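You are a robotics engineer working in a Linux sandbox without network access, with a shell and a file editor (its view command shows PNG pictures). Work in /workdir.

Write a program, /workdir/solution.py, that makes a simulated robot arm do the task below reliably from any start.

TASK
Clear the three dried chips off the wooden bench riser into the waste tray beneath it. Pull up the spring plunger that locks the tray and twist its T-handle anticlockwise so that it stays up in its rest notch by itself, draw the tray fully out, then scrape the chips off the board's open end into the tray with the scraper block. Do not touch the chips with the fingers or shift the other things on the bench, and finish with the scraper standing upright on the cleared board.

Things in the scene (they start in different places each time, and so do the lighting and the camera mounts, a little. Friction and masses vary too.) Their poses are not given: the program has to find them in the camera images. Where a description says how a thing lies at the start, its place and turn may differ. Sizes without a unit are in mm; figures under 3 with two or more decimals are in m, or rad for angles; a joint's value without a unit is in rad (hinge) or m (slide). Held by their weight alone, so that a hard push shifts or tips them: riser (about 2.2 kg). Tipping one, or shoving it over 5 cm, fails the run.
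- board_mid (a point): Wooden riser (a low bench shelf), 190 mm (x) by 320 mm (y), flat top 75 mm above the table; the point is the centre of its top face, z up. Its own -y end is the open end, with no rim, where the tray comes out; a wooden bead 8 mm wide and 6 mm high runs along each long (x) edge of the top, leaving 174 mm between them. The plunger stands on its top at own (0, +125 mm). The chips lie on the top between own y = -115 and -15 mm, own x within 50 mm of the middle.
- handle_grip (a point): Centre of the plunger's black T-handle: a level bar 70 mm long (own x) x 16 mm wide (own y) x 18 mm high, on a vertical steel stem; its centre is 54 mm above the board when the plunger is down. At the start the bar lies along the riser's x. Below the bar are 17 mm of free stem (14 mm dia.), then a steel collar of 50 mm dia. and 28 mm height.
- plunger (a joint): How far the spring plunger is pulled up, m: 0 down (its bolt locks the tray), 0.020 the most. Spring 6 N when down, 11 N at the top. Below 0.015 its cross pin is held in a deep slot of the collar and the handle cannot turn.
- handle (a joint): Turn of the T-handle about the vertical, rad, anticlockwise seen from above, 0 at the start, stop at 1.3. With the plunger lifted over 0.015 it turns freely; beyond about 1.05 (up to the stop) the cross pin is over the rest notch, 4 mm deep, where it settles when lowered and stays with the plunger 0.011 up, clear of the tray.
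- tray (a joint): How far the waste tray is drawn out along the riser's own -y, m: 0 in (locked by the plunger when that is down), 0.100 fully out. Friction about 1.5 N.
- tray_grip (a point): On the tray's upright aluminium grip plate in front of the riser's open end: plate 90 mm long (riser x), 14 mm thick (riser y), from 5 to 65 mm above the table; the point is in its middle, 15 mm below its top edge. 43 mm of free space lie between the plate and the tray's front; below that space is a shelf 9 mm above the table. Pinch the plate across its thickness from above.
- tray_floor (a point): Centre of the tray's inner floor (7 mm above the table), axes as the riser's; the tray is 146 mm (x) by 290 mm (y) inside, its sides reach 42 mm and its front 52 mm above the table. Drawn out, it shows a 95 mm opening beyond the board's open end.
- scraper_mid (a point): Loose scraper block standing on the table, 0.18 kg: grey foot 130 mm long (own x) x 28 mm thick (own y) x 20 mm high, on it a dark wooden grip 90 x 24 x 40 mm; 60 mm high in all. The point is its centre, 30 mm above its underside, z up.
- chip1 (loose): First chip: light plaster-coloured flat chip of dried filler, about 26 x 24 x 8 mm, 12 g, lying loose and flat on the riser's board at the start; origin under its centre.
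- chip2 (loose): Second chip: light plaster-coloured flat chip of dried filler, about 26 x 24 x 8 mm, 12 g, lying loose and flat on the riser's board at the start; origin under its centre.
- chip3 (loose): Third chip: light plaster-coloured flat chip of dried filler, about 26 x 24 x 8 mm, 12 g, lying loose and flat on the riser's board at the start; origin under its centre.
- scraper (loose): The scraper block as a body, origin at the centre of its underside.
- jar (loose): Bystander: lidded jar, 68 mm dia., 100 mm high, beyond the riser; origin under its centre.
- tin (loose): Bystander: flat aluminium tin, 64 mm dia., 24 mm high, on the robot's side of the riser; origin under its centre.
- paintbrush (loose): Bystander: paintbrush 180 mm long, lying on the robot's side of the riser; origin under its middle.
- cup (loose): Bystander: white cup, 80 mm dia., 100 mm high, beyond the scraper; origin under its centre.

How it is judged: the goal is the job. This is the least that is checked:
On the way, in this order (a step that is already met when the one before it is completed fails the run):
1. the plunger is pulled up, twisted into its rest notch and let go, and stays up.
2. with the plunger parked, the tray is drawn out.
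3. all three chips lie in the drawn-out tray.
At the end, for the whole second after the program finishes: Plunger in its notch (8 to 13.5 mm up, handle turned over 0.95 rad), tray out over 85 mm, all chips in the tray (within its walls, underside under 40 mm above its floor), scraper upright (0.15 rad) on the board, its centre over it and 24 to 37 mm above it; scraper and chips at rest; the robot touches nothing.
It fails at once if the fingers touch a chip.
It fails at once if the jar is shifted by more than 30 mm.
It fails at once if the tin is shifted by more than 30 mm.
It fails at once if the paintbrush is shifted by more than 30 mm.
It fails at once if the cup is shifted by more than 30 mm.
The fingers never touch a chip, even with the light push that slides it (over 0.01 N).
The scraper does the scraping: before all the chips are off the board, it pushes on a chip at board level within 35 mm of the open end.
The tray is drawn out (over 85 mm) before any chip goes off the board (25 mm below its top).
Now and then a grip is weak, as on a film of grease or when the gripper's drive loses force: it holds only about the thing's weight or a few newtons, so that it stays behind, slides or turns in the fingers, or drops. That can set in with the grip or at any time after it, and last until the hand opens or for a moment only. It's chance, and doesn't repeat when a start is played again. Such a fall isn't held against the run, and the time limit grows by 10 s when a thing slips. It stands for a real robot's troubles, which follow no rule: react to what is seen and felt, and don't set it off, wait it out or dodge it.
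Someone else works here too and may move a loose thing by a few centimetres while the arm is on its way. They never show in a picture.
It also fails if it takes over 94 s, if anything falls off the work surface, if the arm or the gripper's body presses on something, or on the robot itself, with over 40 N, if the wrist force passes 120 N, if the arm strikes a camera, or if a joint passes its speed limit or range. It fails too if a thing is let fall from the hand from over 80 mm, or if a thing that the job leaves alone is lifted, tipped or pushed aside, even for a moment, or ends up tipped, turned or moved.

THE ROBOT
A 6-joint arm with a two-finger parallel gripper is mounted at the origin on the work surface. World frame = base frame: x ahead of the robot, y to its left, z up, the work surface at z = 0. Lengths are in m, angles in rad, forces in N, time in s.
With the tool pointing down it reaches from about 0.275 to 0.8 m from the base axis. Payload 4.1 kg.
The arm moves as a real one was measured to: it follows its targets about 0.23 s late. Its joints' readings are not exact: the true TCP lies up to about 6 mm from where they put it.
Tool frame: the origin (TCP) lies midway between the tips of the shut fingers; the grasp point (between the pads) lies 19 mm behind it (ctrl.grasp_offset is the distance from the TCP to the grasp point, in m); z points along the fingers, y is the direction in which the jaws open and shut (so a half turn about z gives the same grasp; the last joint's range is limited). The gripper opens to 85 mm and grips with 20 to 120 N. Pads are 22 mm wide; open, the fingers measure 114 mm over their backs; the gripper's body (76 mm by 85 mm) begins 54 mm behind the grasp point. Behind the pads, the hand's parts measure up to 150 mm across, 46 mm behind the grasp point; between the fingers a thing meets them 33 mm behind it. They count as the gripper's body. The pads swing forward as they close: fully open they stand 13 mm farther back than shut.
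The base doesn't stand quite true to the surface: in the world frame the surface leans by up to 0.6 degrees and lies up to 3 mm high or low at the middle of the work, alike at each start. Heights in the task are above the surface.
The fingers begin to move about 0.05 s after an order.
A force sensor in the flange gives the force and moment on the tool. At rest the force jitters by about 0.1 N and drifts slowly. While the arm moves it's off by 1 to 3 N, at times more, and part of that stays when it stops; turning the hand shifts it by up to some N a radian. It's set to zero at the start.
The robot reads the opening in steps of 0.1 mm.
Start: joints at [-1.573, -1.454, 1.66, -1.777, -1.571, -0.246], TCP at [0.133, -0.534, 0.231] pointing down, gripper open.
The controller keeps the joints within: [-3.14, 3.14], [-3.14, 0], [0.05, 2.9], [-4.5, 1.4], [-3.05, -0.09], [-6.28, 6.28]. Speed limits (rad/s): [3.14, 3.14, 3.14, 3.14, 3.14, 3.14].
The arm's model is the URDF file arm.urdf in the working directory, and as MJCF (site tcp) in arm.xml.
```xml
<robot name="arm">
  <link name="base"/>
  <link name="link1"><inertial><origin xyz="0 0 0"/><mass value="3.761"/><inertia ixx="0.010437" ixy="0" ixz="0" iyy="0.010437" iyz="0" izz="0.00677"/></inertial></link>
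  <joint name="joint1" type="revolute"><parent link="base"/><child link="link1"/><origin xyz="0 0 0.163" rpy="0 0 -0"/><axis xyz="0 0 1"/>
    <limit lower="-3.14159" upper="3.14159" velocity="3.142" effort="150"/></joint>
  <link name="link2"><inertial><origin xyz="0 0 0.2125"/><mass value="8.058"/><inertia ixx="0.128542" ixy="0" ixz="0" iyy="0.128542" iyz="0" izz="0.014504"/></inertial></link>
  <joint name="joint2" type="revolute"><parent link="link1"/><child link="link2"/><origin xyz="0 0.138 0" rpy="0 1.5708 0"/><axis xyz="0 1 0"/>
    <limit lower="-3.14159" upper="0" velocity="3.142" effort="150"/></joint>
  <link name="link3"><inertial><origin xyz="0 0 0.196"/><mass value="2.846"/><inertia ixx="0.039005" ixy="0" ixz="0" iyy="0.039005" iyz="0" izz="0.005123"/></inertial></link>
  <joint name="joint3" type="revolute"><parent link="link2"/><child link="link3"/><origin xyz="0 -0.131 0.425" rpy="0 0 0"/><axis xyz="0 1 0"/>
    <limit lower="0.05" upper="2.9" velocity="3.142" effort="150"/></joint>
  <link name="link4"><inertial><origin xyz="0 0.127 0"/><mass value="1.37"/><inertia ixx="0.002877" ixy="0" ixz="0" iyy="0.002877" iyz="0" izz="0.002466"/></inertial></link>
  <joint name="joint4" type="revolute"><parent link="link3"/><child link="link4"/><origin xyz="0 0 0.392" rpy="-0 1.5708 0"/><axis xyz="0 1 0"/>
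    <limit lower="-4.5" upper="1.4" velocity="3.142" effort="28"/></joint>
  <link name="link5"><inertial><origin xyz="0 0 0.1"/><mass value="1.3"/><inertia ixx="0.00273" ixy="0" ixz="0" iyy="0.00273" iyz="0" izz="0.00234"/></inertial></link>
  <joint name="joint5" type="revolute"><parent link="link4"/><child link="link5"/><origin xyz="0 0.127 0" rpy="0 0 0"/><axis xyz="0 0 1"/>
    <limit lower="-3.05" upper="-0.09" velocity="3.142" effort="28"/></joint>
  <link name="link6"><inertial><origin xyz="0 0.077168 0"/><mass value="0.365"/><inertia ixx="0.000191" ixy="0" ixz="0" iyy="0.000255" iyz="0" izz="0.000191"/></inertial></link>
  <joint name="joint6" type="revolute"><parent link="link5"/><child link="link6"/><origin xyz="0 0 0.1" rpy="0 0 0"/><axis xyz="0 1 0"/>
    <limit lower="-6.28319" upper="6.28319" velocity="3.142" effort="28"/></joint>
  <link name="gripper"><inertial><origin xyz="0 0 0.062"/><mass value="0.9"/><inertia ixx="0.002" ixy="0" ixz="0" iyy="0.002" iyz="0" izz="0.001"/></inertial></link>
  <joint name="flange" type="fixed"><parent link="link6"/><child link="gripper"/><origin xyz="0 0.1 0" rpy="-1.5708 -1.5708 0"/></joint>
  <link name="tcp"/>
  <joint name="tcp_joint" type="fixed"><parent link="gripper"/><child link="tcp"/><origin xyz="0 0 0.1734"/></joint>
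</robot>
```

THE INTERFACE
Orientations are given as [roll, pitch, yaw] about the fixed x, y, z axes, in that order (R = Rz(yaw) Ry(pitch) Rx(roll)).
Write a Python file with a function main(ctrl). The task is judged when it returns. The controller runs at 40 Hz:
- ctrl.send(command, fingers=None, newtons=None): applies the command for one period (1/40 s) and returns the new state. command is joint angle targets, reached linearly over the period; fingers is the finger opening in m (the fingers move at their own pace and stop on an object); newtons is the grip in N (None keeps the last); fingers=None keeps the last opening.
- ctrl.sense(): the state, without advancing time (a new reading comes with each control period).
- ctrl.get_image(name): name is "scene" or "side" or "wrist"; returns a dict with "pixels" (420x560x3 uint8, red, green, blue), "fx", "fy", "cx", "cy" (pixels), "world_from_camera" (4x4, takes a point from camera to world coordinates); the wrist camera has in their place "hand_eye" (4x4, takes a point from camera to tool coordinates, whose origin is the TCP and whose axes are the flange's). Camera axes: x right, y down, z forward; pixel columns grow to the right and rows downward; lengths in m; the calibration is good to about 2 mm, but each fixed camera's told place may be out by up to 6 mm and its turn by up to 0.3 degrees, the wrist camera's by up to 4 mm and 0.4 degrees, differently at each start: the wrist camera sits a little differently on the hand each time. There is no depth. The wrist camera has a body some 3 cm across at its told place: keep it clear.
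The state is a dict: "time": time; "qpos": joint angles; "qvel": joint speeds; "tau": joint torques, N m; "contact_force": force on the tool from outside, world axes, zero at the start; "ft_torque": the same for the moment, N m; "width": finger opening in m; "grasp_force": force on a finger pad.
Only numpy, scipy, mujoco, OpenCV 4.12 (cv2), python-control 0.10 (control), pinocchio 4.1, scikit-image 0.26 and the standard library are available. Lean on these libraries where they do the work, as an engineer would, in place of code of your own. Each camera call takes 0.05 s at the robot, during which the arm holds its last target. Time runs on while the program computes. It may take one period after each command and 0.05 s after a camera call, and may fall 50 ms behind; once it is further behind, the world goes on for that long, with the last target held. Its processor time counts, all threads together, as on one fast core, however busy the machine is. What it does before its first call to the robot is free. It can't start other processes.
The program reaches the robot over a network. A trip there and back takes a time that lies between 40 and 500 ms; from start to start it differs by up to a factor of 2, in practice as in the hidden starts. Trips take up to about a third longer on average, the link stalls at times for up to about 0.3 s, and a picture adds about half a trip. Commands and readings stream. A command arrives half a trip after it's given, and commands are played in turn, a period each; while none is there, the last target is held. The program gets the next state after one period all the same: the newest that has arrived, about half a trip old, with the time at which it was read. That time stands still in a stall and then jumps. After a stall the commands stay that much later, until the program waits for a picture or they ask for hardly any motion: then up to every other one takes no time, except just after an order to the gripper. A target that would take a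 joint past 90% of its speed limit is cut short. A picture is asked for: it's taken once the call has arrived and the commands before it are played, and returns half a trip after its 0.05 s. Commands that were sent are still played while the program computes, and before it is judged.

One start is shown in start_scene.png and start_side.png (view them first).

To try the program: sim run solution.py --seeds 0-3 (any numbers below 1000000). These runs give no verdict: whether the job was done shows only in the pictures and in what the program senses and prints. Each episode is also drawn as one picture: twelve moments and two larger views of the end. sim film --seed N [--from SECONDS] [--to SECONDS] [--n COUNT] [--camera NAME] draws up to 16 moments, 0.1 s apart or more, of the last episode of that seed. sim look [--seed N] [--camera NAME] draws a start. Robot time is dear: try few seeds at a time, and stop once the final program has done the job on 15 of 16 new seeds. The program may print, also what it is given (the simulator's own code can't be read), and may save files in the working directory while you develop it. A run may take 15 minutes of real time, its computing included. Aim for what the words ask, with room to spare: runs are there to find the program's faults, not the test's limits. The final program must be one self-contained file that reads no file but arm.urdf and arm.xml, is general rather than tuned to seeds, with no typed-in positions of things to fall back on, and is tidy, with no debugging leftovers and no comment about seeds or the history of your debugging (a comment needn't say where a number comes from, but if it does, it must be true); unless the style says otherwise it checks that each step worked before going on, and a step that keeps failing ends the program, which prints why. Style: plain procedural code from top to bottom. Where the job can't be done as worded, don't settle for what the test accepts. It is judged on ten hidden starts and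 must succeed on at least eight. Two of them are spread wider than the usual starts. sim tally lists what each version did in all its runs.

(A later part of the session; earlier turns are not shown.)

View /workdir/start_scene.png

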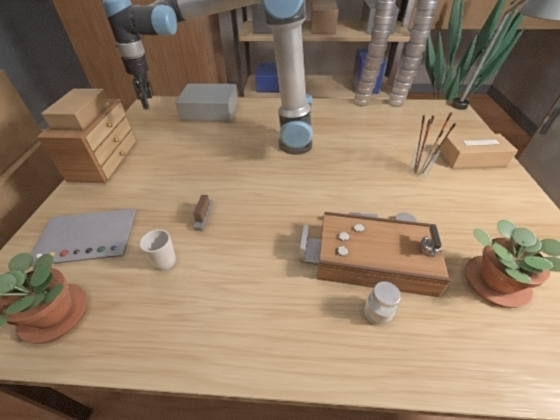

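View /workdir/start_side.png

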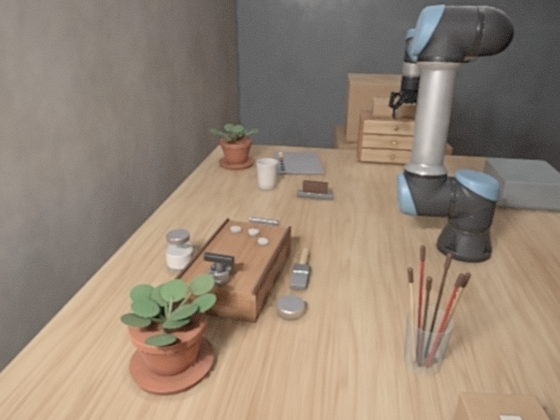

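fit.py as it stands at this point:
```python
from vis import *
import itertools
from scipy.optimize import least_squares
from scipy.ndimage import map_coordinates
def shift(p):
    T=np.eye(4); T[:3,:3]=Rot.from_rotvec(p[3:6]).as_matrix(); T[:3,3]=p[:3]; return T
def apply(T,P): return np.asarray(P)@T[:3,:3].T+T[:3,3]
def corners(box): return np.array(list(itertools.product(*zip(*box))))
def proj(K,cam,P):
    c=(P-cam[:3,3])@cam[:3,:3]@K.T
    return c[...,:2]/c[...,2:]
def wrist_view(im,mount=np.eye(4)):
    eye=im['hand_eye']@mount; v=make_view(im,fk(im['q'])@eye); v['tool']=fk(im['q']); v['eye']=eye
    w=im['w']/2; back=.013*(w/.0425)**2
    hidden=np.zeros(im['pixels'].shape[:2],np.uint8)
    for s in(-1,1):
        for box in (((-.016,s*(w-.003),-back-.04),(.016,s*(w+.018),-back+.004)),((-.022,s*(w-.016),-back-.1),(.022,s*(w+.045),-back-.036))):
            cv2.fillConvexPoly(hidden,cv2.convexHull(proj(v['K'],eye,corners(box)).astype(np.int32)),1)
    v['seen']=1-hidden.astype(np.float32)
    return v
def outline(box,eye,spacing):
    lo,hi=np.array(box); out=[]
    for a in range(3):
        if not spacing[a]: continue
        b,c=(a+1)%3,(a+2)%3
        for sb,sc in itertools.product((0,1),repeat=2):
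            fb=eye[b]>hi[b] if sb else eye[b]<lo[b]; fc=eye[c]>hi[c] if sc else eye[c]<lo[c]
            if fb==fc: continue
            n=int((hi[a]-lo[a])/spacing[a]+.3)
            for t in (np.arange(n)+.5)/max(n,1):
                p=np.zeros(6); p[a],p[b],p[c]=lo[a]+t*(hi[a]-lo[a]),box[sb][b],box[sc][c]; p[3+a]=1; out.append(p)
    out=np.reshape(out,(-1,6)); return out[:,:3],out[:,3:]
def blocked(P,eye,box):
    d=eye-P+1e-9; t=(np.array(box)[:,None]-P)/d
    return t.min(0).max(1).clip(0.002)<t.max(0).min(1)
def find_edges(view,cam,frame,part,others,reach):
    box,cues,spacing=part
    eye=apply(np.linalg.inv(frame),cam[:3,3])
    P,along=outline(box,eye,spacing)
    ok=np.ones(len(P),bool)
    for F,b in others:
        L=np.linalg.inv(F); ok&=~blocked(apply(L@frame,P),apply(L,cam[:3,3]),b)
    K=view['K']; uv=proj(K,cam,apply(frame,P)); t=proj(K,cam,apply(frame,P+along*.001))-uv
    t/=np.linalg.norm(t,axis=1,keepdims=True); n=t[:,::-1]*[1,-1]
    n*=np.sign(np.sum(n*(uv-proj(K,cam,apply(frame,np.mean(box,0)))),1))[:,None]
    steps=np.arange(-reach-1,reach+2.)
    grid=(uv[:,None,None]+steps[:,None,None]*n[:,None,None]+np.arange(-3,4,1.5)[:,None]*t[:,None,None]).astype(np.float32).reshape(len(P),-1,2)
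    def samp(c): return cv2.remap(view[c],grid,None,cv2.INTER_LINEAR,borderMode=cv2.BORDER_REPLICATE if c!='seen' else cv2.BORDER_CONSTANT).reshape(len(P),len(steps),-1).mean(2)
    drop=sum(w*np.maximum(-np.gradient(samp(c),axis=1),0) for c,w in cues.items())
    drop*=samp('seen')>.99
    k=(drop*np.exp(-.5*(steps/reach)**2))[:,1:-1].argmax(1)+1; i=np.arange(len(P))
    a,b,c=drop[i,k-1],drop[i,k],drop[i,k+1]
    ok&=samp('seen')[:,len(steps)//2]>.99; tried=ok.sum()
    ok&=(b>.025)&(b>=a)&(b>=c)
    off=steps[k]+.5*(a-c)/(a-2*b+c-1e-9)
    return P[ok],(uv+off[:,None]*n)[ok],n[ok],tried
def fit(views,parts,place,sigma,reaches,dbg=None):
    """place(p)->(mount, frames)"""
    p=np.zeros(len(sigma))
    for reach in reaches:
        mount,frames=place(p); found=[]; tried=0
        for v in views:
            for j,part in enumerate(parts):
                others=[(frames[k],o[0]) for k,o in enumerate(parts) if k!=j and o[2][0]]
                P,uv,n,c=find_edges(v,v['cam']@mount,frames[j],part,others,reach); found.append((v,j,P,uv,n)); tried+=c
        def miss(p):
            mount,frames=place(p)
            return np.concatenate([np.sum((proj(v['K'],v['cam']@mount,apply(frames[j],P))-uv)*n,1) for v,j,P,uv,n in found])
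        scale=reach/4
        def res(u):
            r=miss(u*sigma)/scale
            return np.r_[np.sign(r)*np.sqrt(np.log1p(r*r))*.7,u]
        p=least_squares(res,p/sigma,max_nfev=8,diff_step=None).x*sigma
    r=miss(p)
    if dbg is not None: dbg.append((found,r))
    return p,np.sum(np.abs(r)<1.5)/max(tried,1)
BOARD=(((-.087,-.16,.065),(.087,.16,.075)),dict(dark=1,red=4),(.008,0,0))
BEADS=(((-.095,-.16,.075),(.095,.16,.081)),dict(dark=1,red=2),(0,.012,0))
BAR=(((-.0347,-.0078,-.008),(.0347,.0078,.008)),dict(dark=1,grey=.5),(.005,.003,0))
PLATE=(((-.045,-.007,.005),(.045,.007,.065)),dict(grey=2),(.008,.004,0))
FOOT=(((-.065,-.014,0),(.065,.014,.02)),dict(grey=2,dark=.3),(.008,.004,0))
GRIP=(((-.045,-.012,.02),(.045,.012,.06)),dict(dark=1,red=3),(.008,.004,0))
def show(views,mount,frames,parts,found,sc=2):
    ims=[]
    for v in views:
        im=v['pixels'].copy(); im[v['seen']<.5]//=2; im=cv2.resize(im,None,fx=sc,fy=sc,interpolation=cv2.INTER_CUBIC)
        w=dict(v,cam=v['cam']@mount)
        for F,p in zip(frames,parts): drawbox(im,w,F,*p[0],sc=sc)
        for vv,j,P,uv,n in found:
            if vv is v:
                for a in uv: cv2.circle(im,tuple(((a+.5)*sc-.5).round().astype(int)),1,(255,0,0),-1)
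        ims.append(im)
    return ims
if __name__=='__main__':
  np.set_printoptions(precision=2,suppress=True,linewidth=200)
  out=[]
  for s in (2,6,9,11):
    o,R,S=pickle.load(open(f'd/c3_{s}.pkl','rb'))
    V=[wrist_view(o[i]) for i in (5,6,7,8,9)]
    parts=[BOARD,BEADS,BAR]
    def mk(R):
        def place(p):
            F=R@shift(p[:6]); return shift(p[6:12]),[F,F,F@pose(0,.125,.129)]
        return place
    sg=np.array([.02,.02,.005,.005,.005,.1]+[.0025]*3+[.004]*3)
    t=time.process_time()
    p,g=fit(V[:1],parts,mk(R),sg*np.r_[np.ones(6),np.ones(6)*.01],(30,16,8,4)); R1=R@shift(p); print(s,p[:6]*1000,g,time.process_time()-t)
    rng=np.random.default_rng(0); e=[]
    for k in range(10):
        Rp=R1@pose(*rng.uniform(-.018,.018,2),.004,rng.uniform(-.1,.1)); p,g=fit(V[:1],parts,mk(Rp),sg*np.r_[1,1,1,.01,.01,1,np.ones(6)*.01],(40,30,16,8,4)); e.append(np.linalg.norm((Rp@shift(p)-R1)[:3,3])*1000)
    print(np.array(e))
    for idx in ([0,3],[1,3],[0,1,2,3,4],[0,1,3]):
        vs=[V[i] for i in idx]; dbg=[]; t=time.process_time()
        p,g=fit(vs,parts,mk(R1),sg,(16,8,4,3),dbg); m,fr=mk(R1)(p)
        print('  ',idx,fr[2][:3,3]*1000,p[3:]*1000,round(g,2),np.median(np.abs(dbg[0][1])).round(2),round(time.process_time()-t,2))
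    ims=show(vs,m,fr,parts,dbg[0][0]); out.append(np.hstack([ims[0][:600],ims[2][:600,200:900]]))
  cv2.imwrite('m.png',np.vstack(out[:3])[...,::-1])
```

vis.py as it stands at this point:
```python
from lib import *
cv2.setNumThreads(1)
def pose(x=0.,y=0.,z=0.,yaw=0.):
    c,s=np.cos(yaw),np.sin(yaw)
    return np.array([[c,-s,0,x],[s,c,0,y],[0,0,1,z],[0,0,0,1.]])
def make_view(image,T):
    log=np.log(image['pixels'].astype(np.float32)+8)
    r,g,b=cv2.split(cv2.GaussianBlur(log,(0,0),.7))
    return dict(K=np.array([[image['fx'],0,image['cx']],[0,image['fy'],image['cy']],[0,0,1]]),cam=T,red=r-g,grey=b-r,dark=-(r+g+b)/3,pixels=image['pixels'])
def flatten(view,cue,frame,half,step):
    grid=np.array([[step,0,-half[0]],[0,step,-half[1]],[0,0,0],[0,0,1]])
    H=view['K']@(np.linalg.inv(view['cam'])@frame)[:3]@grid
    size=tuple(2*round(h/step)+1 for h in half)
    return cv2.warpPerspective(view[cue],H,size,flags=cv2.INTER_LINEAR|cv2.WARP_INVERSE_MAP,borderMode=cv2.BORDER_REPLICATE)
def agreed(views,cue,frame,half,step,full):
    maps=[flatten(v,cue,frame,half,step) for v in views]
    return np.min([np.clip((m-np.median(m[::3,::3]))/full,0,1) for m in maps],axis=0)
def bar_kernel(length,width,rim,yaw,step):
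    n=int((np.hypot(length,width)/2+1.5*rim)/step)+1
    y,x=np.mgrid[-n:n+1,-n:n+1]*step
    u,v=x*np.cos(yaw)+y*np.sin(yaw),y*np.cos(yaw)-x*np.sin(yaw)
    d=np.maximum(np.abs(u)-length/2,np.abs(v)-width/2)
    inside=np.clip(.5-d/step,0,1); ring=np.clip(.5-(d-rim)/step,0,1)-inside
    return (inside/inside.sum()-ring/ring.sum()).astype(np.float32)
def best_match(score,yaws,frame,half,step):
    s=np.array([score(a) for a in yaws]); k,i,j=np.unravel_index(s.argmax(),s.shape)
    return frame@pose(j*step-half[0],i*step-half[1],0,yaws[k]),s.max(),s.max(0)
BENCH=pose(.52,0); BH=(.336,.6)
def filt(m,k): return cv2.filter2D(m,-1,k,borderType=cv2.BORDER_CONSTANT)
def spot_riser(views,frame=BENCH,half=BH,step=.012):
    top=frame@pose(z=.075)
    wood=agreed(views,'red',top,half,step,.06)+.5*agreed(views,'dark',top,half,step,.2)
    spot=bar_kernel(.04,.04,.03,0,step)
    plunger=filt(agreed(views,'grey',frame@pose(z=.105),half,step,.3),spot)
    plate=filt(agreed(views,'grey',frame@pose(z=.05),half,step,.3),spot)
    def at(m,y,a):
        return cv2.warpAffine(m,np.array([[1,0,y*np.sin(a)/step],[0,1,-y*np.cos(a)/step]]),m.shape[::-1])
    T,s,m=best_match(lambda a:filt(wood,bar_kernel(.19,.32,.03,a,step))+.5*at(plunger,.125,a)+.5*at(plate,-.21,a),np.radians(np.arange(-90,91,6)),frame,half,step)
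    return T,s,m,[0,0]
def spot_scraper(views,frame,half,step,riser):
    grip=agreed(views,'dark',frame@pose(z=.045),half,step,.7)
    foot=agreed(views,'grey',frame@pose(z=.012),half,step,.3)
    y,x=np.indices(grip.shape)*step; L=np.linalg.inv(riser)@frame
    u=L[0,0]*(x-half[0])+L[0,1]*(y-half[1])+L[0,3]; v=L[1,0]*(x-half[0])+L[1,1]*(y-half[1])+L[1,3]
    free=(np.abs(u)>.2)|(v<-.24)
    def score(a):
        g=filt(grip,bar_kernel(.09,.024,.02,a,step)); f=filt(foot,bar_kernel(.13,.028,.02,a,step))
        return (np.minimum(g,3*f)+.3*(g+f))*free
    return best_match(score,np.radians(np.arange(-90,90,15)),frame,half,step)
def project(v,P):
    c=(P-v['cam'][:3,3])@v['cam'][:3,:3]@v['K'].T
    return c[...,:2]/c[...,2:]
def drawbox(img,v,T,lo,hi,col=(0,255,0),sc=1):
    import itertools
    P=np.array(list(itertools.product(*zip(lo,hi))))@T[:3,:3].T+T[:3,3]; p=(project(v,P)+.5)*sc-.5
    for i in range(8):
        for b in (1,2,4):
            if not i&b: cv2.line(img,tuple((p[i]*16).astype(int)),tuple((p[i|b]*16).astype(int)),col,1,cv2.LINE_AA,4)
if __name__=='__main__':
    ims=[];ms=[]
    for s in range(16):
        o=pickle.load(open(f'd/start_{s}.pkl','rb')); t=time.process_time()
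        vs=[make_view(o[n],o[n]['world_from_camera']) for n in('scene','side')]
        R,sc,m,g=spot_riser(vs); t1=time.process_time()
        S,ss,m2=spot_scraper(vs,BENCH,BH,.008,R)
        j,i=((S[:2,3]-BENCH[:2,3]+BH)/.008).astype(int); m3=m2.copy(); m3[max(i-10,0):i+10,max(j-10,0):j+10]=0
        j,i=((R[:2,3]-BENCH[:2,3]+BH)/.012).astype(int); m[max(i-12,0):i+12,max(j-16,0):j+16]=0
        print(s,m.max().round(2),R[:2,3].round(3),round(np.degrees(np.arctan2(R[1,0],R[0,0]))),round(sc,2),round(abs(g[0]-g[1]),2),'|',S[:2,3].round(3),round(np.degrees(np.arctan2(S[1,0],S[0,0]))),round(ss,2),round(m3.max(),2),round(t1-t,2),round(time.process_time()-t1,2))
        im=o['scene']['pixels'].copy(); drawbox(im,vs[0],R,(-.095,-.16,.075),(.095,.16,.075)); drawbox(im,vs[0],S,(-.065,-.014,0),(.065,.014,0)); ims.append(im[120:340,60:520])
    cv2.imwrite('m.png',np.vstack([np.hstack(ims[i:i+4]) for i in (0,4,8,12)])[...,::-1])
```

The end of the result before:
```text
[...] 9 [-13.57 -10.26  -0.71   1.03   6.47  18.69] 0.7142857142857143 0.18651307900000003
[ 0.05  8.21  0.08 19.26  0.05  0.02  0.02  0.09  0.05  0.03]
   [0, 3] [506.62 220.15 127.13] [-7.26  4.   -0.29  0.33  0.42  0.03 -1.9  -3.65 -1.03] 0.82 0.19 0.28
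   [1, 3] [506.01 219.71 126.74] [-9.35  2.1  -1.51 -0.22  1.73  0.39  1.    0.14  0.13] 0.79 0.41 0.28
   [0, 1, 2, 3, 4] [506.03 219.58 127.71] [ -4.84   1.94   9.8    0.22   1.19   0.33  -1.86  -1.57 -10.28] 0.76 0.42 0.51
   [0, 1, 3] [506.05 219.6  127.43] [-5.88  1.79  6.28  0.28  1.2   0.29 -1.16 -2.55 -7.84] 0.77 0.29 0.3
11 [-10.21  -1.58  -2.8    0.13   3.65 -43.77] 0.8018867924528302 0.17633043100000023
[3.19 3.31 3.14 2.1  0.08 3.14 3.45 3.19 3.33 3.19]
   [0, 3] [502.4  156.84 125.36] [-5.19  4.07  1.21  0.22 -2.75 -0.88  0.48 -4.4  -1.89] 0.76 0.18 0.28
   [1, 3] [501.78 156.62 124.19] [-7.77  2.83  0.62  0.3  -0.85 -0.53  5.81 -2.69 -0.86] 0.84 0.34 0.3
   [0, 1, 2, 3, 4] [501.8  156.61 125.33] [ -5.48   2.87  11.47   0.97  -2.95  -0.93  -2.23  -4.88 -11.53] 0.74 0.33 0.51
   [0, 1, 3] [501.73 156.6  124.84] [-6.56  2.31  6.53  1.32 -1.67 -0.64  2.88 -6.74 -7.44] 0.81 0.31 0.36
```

```bash
cd /workdir; cat > cal.py <<'E'
from fit import *
np.set_printoptions(precision=2,suppress=True,linewidth=200)
parts=[BOARD,BEADS,BAR]
def mk(R):
    def place(p):
        F=R@shift(p[:6]); return shift(p[6:12]),[F,F,F@pose(0,.125,.129)]
    return place
sg=np.array([.02,.02,.005,.005,.005,.1]+[.0025]*3+[.004]*3)
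out=[]
for s in (2,6,9,11):
    o,R,S=pickle.load(open(f'd/c3_{s}.pkl','rb'))
    V=[wrist_view(o[i]) for i in (5,6,7,8,9)]
    print([np.abs(o[i]['q']-o[i]['qc']).max().round(4) for i in range(5,10)])
    found=[]
    for i,v in enumerate(V):
        d=[];p,g=fit([v],parts,mk(R),sg*np.r_[1,1,1,2,2,1,np.ones(6)*.01],(40,30,16,8,4,3),d); m,fr=mk(R)(p)
        print(s,i,fr[2][:3,3]*1000,p[3:6]*1000,round(g,2),np.median(np.abs(d[0][1])).round(2))
        r=d[0][1]; k=0
        for (vv,j,P,uv,n) in d[0][0]:
            ok=np.abs(r[k:k+len(P)])<1.5; k+=len(P); found.append((vv,j,P[ok],uv[ok],n[ok]))
        if s==6 and i!=2: out+=show([v],m,fr,parts,d[0][0],sc=1.6)
    def miss(p):
        m,fr=mk(R)(p); rr=[]
        for v,j,P,uv,n in found:
            c=v['K'][:2,2]; x=(proj(v['K'],v['cam']@m,apply(fr[j],P))-c)/440
            x=x*(1+p[12]+p[13]*(x*x).sum(1,keepdims=True))*440+c+p[14:16]
            rr.append(((x-uv)*n).sum(1))
        return np.concatenate(rr)
    for ex in ([1e-6]*4,[.03,1e-6,1e-6,1e-6],[.03,.1,1e-6,1e-6],[.03,.1,10,10]):
        S2=np.r_[sg,ex]; r=least_squares(lambda u:np.r_[miss(u*S2)/.7,u],np.zeros(16),loss='soft_l1'); print('   ',r.x*S2*np.r_[[1000]*14,1,1],round(r.cost,1),np.std(miss(r.x*S2)).round(2))
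cv2.imwrite('m.png',np.vstack([np.hstack(out[:2]),np.hstack(out[2:])])[...,::-1])
E
python cal.py
```

View /workdir/m.png

```text
[np.float64(0.0), np.float64(0.0), np.float64(0.0), np.float64(0.0), np.float64(0.0)]
2 0 [578.34 293.39 125.56] [ -1.95   8.84 -13.41] 0.83 0.2
2 1 [576.67 293.3  124.33] [-19.16  -0.73 -11.45] 0.88 0.45
2 2 [577.72 297.64 114.28] [ -3.29 -18.92 -11.79] 0.64 0.14
2 3 [573.01 295.37 123.76] [-26.07   2.57 -15.74] 0.66 0.58
2 4 [576.74 294.11 128.92] [  0.14   0.09 -14.16] 0.65 0.15
    [ -5.06 -11.02  -3.19 -12.88  -5.2   -4.4    1.27  -2.11  -1.34  -2.57  -2.58 -11.36   0.     0.     0.    -0.  ] 393.6 2.45
    [ -5.08 -10.61  -9.32  -9.42  -3.49  -3.69   0.96  -3.25  -2.42  -1.33  -1.17 -11.73  22.94   0.     0.    -0.  ] 382.8 2.33
    [ -4.9  -10.43 -10.25  -7.88  -4.61  -4.27   0.84  -3.22  -2.48  -0.38  -0.7  -11.39  19.77  26.69  -0.    -0.  ] 375.1 2.26
    [ -4.9  -10.43 -10.21  -7.88  -4.62  -4.27   0.8   -3.19  -2.47  -0.58  -0.89 -11.41  19.63  26.42  -0.16   0.12] 375.1 2.26
[np.float64(0.0), np.float64(0.0), np.float64(0.0), np.float64(0.0), np.float64(0.0)]
6 0 [532.03 346.4  125.79] [-11.33   2.61  53.2 ] 0.42 0.87
6 1 [536.11 345.26 116.87] [  2.9  -17.11  34.58] 0.82 0.29
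6 2 [536.09 348.96 117.96] [ 2.5   2.32 27.12] 0.75 0.3
6 3 [532.01 346.81 126.45] [-2.5  -1.26 28.  ] 0.69 0.26
6 4 [524.49 346.55 133.69] [-2.73  0.58 26.98] 0.82 0.13
    [  2.71  -7.23  -5.72 -10.61   1.22  12.75   2.32   2.76  -0.43  17.44  -6.69  26.42   0.     0.    -0.    -0.  ] 444.3 2.25
    [  3.05  -6.39 -30.72  -3.11   2.07  12.36   2.51  -6.89  -3.27   5.32  -6.43  23.37  91.34   0.     0.    -0.  ] 387.4 2.24
    [  3.07  -6.32 -31.34  -2.52   1.86  12.35   2.46  -7.04  -3.28   5.45  -6.22  23.53  91.18   9.9    0.     0.  ] 386.9 2.25
    [  3.61  -6.59 -25.4   -4.57  -4.16  14.23  -0.77  -5.83  -3.17   6.71 -28.35  20.1   70.98  13.57 -16.22  -0.93] 352.2 2.05
[np.float64(0.0001), np.float64(0.0), np.float64(0.0), np.float64(0.0), np.float64(0.0)]
9 0 [505.25 220.13 128.88] [ 3.55 12.34 19.97] 0.72 0.15
9 1 [504.3  219.84 126.82] [-10.02   4.44  15.72] 0.65 0.39
9 2 [506.29 218.25 126.3 ] [ 0.14  6.97 18.55] 0.66 0.2
9 3 [507.49 219.45 126.23] [-4.36  9.57 19.02] 0.89 0.22
9 4 [511.35 219.96 129.53] [ 0.14 -0.2  16.03] 0.85 0.08
    [-11.61 -11.77  -0.83  -4.42   8.47  28.19  -0.34   1.58   0.18  -0.71   0.21 -10.61   0.     0.    -0.    -0.  ] 98.2 0.61
    [-11.63 -11.58  -5.47  -2.5    9.49  28.56  -0.47   0.06  -1.02  -1.85   0.71 -11.08  19.78   0.     0.     0.  ] 88.1 0.56
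    [-11.55 -11.45  -5.5   -1.3    9.    28.37  -0.55   0.26  -0.95  -1.03   1.09 -10.39  15.18  18.02   0.    -0.  ] 82.9 0.54
    [-11.5  -11.42  -5.3   -1.24   8.7   28.43  -0.38   0.16  -0.97   2.68   2.59 -10.35  14.28  22.65   1.    -1.95] 81.8 0.53
[np.float64(0.0), np.float64(0.0), np.float64(0.0), np.float64(0.0), np.float64(0.0)]
11 0 [505.63 157.58 125.11] [ -2.19   6.37 -68.  ] 0.5 0.93
11 1 [503.97 156.42 124.11] [ -3.31  -1.39 -44.59] 0.86 0.19
11 2 [502.1  159.88 124.92] [-13.6   10.34 -43.66] 0.7 0.29
11 3 [498.65 157.13 122.1 ] [ -9.84  -7.19 -41.82] 0.77 0.31
11 4 [502.56 156.36 127.86] [  0.66  -0.86 -42.94] 0.85 0.2
    [-12.29  -4.14  -2.42  -8.33   3.79 -32.23   0.8   -4.    -1.36  -6.21  -4.23 -12.52   0.     0.    -0.    -0.  ] 152.0 1.12
    [-12.31  -4.02  -5.83  -7.08   4.2  -32.17   0.76  -4.63  -2.19  -5.35  -4.01 -12.76  14.43   0.    -0.     0.  ] 147.4 1.08
    [-12.34  -3.99  -5.34  -6.88   4.72 -32.11   0.64  -4.14  -2.06  -3.96  -3.51 -12.34  10.32   9.06  -0.    -0.  ] 145.6 1.09
    [-12.32  -3.98  -4.86  -6.76   4.56 -32.07   0.28  -4.08  -1.96  -2.94  -4.94 -12.62   8.13   9.88  -1.28  -0.63] 144.9 1.09
```

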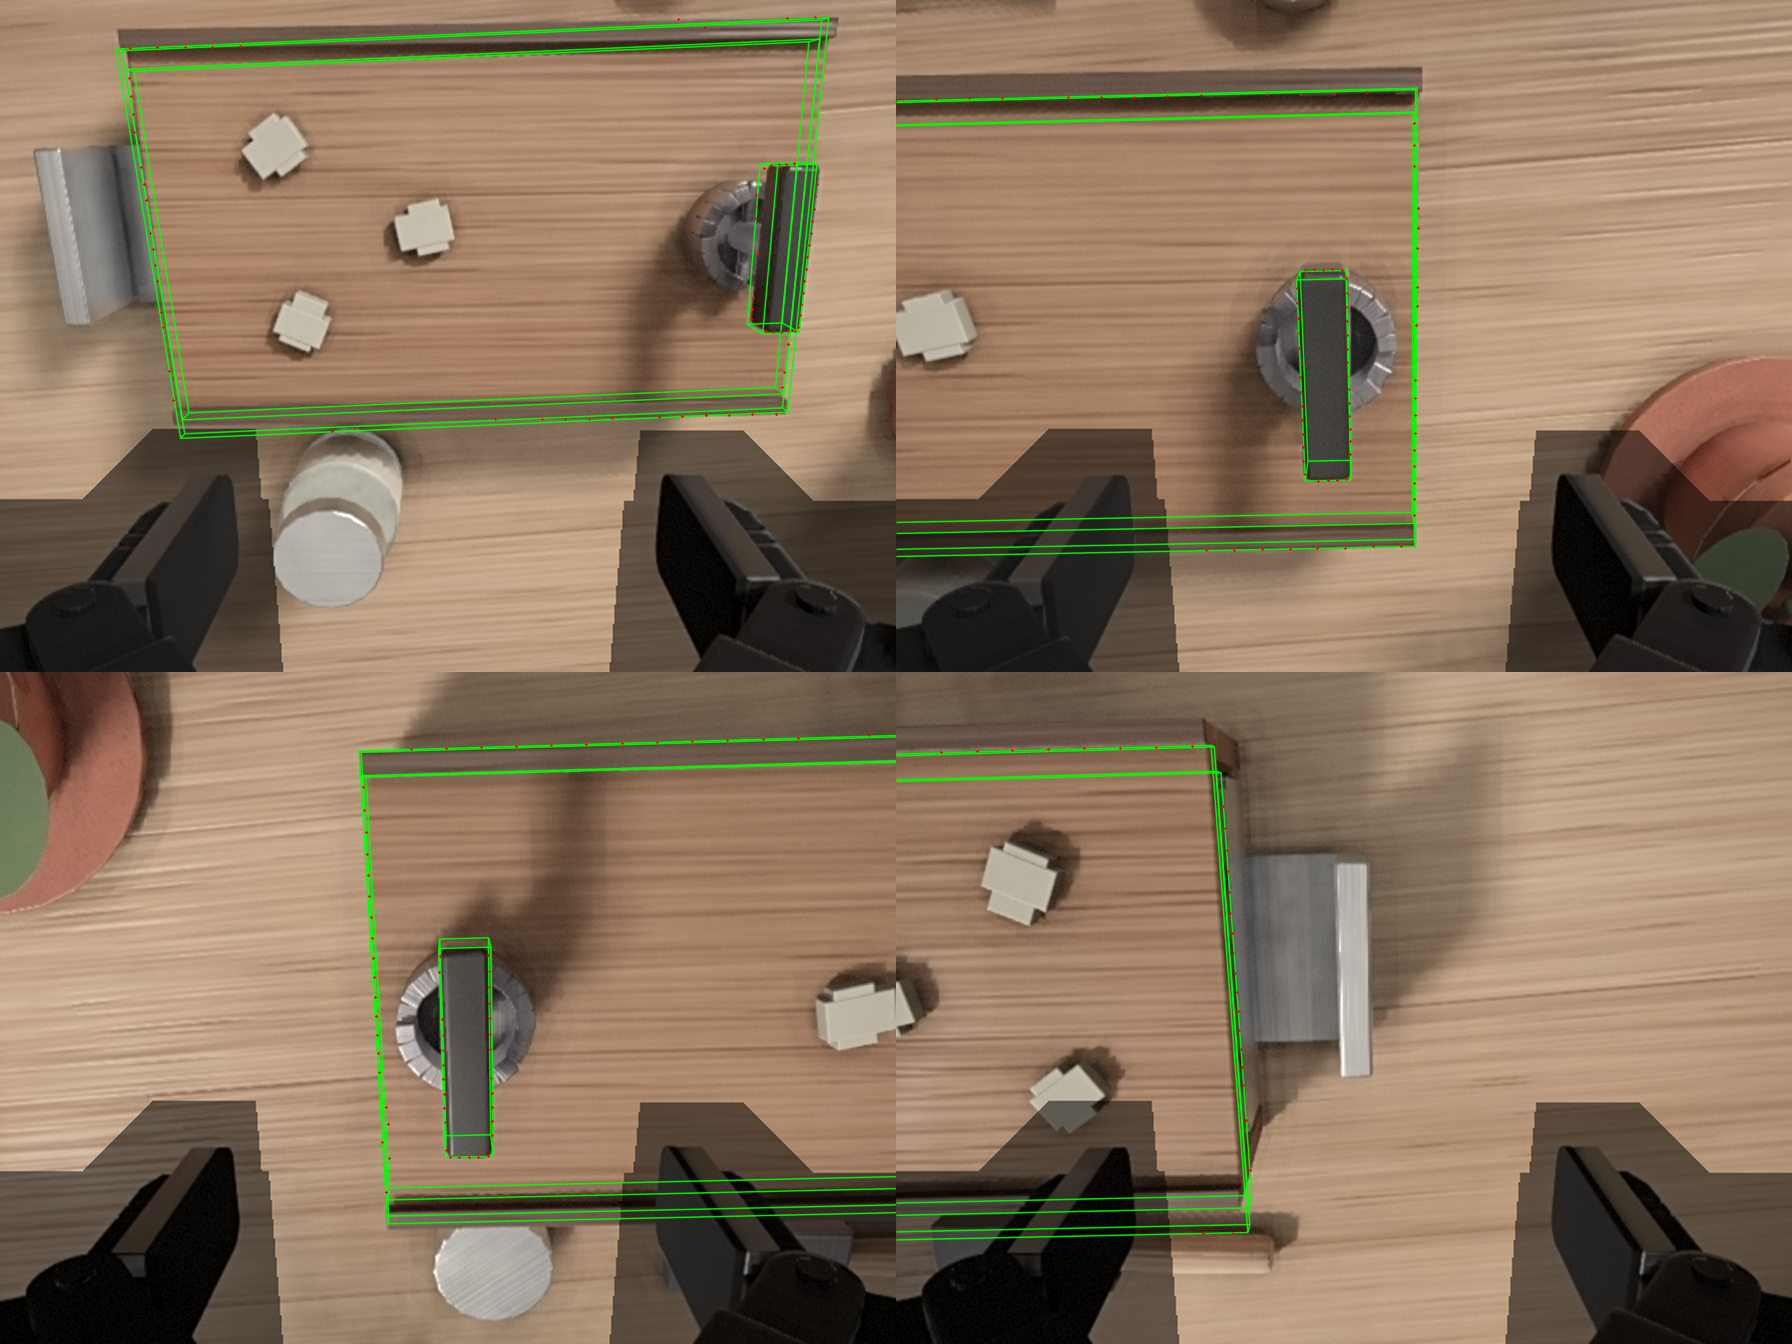

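```bash
cd /workdir; sed -i 's/red=r-g,grey/red=r-g,pink=r-g-.7*(g-b),grey/' vis.py; python - <<'E'
s=open('fit.py').read()
s=s.replace("    box,cues,spacing=part\n","    box,cues,spacing=part\n    if reach<=4: cues=dict(cues,dark=1)\n")
s=s.replace("dict(dark=1,red=4)","dict(pink=4)").replace("dict(dark=1,red=2)","dict(pink=4)").replace("dict(dark=1,red=3)","dict(pink=4)")
open('fit.py','w').write(s)
E
python fit.py; python cal.py; python -c "
from fit import *
r=[]
for s in (2,6,9,11):
    o,R,S=pickle.load(open(f'd/c3_{s}.pkl','rb'))
    r.append(np.hstack([np.clip((v['pink']-np.median(v['pink']))*700+100,0,255) for v in [wrist_view(o[i]) for i in (2,5,8)]]))
cv2.imwrite('m2.png',np.vstack(r))"
```

View /workdir/m2.png

```text
2 [ -4.19  -9.67  -3.28  -0.68   4.02 -13.43] 0.8130081300813008 0.18962201299999992
[0.05 0.13 0.11 0.09 0.08 0.08 0.09 0.11 0.17 0.13]
   [0, 3] [575.47 294.04 124.43] [-6.83  3.19  1.11  1.82 -1.88 -0.66  2.06 -4.78 -2.09] 0.76 0.26 0.26
   [1, 3] [575.13 294.23 124.12] [-14.23   2.85   2.24   0.71  -1.08  -0.25   3.86  -0.06  -0.13] 0.82 0.64 0.27
   [0, 1, 2, 3, 4] [575.43 294.31 124.87] [ -7.36   4.66  10.74   0.7   -2.71  -0.77  -2.99  -0.41 -10.5 ] 0.74 0.53 0.53
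   [0, 1, 3] [575.3  294.18 124.15] [-8.79  4.04  4.57  1.33 -1.24 -0.47  3.18 -3.15 -5.68] 0.72 0.35 0.39
6 [ 2.31 -7.26  0.08 -2.34  0.11 27.57] 0.8130081300813008 0.1981500839999999
[0.04 0.01 0.07 0.01 0.09 0.01 0.04 0.02 0.04 0.05]
   [0, 3] [531.65 346.08 128.53] [-0.99  4.58 -0.09  0.63  1.32  0.36  3.63 -0.14  0.12] 0.78 0.18 0.13
   [1, 3] [531.54 346.37 127.67] [-3.94  3.17 -0.91  0.04  1.63  0.32  3.84  1.97  0.57] 0.8 0.35 0.16
   [0, 1, 2, 3, 4] [531.57 346.17 128.55] [-1.64  5.6   4.94 -0.08  1.04  0.3   1.6   2.47 -4.61] 0.77 0.3 0.39
   [0, 1, 3] [531.5  346.37 127.88] [-4.57  3.57  1.39  0.63  1.73  0.43  4.44 -0.07 -1.59] 0.8 0.19 0.26
9 [-13.54 -10.19  -0.81   0.96   6.39  17.51] 0.7448979591836735 0.13083962500000013
[0.1  0.07 0.09 0.06 0.08 0.09 0.11 0.07 0.17 0.04]
   [0, 3] [506.61 220.1  127.34] [-5.51  3.47  0.74 -0.3   0.3   0.02 -2.28 -1.8  -0.4 ] 0.82 0.19 0.26
   [1, 3] [505.96 219.77 126.78] [-8.93  1.97  0.18 -0.14  1.65  0.38  0.69 -0.46 -0.07] 0.79 0.37 0.28
   [0, 1, 2, 3, 4] [506.18 219.69 127.5 ] [-5.24  2.98 10.57 -0.14  1.32  0.35 -1.47 -0.49 -9.83] 0.75 0.41 0.48
   [0, 1, 3] [506.08 219.73 127.18] [-7.27  2.59  7.14  0.17  1.21  0.3  -0.95 -2.2  -7.7 ] 0.78 0.26 0.23
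11 [-10.32  -1.64  -2.71  -0.33   4.17 -44.5 ] 0.8207547169811321 0.11445700199999997
[0.02 0.14 0.06 0.04 0.04 0.03 0.06 0.03 0.14 0.05]
   [0, 3] [502.33 156.83 125.43] [-4.49  2.78  2.05  0.24 -2.98 -0.96 -0.29 -4.39 -1.94] 0.81 0.2 0.29
   [1, 3] [501.73 156.5  124.22] [-4.93  1.31  1.01  0.38 -1.12 -0.7   4.71 -2.94 -0.95] 0.83 0.29 0.25
   [0, 1, 2, 3, 4] [501.86 156.63 125.41] [ -4.84   2.92  12.59   0.93  -3.39  -1.07  -3.74  -4.58 -11.95] 0.77 0.34 0.53
   [0, 1, 3] [501.81 156.72 124.81] [-7.79  2.38  7.25  1.44 -2.02 -0.72  1.74 -7.18 -7.81] 0.83 0.3 0.35
[np.float64(0.0), np.float64(0.0), np.float64(0.0), np.float64(0.0), np.float64(0.0)]
2 0 [578.02 293.15 125.34] [ -0.94   5.54 -12.79] 0.79 0.15
2 1 [576.81 293.23 124.24] [-18.09   0.7  -11.94] 0.9 0.32
2 2 [575.33 294.13 125.92] [ -0.16   6.8  -13.25] 0.64 0.28
2 3 [573.38 295.6  125.05] [-20.69   8.6   -9.24] 0.7 0.53
2 4 [576.93 294.14 127.51] [  1.31  -0.23 -15.07] 0.82 0.12
    [ -6.17 -10.77  -2.87 -11.23   5.63  -2.74   1.36  -0.87  -0.96   2.27  -2.7  -10.23   0.     0.     0.    -0.  ] 183.2 0.93
    [ -6.19 -10.7   -4.27 -10.51   6.31  -2.58   1.29  -1.17  -1.32   2.44  -2.45 -10.33   5.65  -0.    -0.     0.  ] 182.4 0.92
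    [ -6.19 -10.7   -4.27 -10.51   6.31  -2.58   1.29  -1.17  -1.32   2.44  -2.45 -10.33   5.66  -0.03  -0.    -0.  ] 182.4 0.92
    [ -6.08 -10.84  -3.11 -11.44   5.32  -2.42   0.29  -1.24  -1.12   9.77  -8.38 -11.35   1.04   7.87  -4.44  -4.01] 172.8 0.89
[np.float64(0.0), np.float64(0.0), np.float64(0.0), np.float64(0.0), np.float64(0.0)]
6 0 [531.26 345.46 128.77] [-2.57  0.22 27.39] 0.8 0.12
6 1 [530.62 346.03 127.92] [-9.97 -2.09 26.36] 0.84 0.27
6 2 [535.96 349.04 117.89] [ 1.57  1.48 27.31] 0.76 0.23
6 3 [532.03 346.78 126.27] [-1.76 -0.29 27.62] 0.73 0.26
6 4 [534.35 346.18 130.39] [-0.14 -0.55 24.62] 0.91 0.17
    [ 3.22 -6.75 -0.36 -6.65 -2.29 31.59 -0.28  0.47  0.04 -0.68  3.25 -4.32  0.    0.    0.    0.  ] 332.5 2.45
    [ 3.41 -6.43 -5.75 -3.83 -1.45 32.63 -0.49 -1.22 -1.54 -1.88  4.02 -5.09 22.4   0.   -0.    0.  ] 316.6 2.32
    [ 3.48 -6.26 -5.8  -2.55 -3.35 31.52 -0.74 -0.87 -1.41 -0.33  5.07 -4.22 15.8  26.15  0.    0.  ] 302.4 2.24
    [ 3.4  -6.27 -6.18 -2.61 -2.86 31.28 -0.31 -0.59 -1.34 -5.12  6.61 -3.83 16.68 22.11  1.46  2.89] 298.9 2.22
[np.float64(0.0001), np.float64(0.0), np.float64(0.0), np.float64(0.0), np.float64(0.0)]
9 0 [505.26 220.03 129.06] [ 4.27 13.51 20.33] 0.74 0.13
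9 1 [504.28 219.87 126.88] [-9.03  4.92 16.42] 0.63 0.33
9 2 [505.98 217.65 128.  ] [-1.33  7.6  16.79] 0.7 0.25
9 3 [507.53 219.49 126.17] [-5.22 11.19 19.37] 0.9 0.26
9 4 [511.38 219.95 129.42] [ 0.28 -0.46 15.81] 0.88 0.09
    [-11.61 -11.78  -0.79  -4.51   8.43  28.37  -0.47   1.53   0.18  -0.92   0.46 -10.69   0.     0.     0.    -0.  ] 88.4 0.57
    [-11.66 -11.63  -4.7   -2.96   9.55  28.66  -0.58   0.28  -0.86  -1.79   0.87 -11.14  16.84   0.     0.     0.  ] 80.4 0.53
    [-11.66 -11.54  -4.65  -2.15   9.8   28.61  -0.59   0.48  -0.79  -1.04   1.   -10.59  13.28  12.77  -0.     0.  ] 77.3 0.51
    [-11.61 -11.54  -4.24  -2.15   9.55  28.73  -0.71   0.49  -0.73   1.98   0.81 -10.65  11.32  17.    -0.29  -1.56] 76.7 0.51
[np.float64(0.0), np.float64(0.0), np.float64(0.0), np.float64(0.0), np.float64(0.0)]
11 0 [505.72 157.41 126.02] [ -0.95   8.05 -43.85] 0.77 0.15
11 1 [504.   156.43 124.02] [ -2.85  -1.28 -44.47] 0.88 0.17
11 2 [502.28 160.29 124.53] [-18.07  10.39 -44.82] 0.73 0.23
11 3 [499.09 157.05 125.16] [-14.31   5.63 -41.45] 0.85 0.23
11 4 [502.46 156.32 127.82] [  0.67  -1.14 -42.67] 0.91 0.13
    [-12.44  -4.03  -2.46  -7.39   5.44 -31.65   1.02  -3.84  -1.37  -5.38  -4.92 -12.69   0.     0.    -0.    -0.  ] 113.6 0.62
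    [-12.45  -3.97  -3.88  -6.83   5.66 -31.62   0.99  -4.12  -1.75  -5.11  -4.76 -12.83   6.     0.    -0.     0.  ] 112.4 0.61
    [-12.46  -3.93  -3.79  -6.51   5.83 -31.67   0.92  -3.93  -1.72  -4.52  -4.51 -12.65   4.34   4.95  -0.     0.  ] 111.8 0.6
    [-12.39  -3.96  -2.71  -6.76   5.32 -31.41   0.64  -4.04  -1.45   2.36  -5.2  -12.78  -0.14  11.18  -0.81  -3.78] 107.0 0.6
[ WARN:0@0.880] global loadsave.cpp:1063 imwrite_ Unsupported depth image for selected encoder is fallbacked to CV_8U.
```

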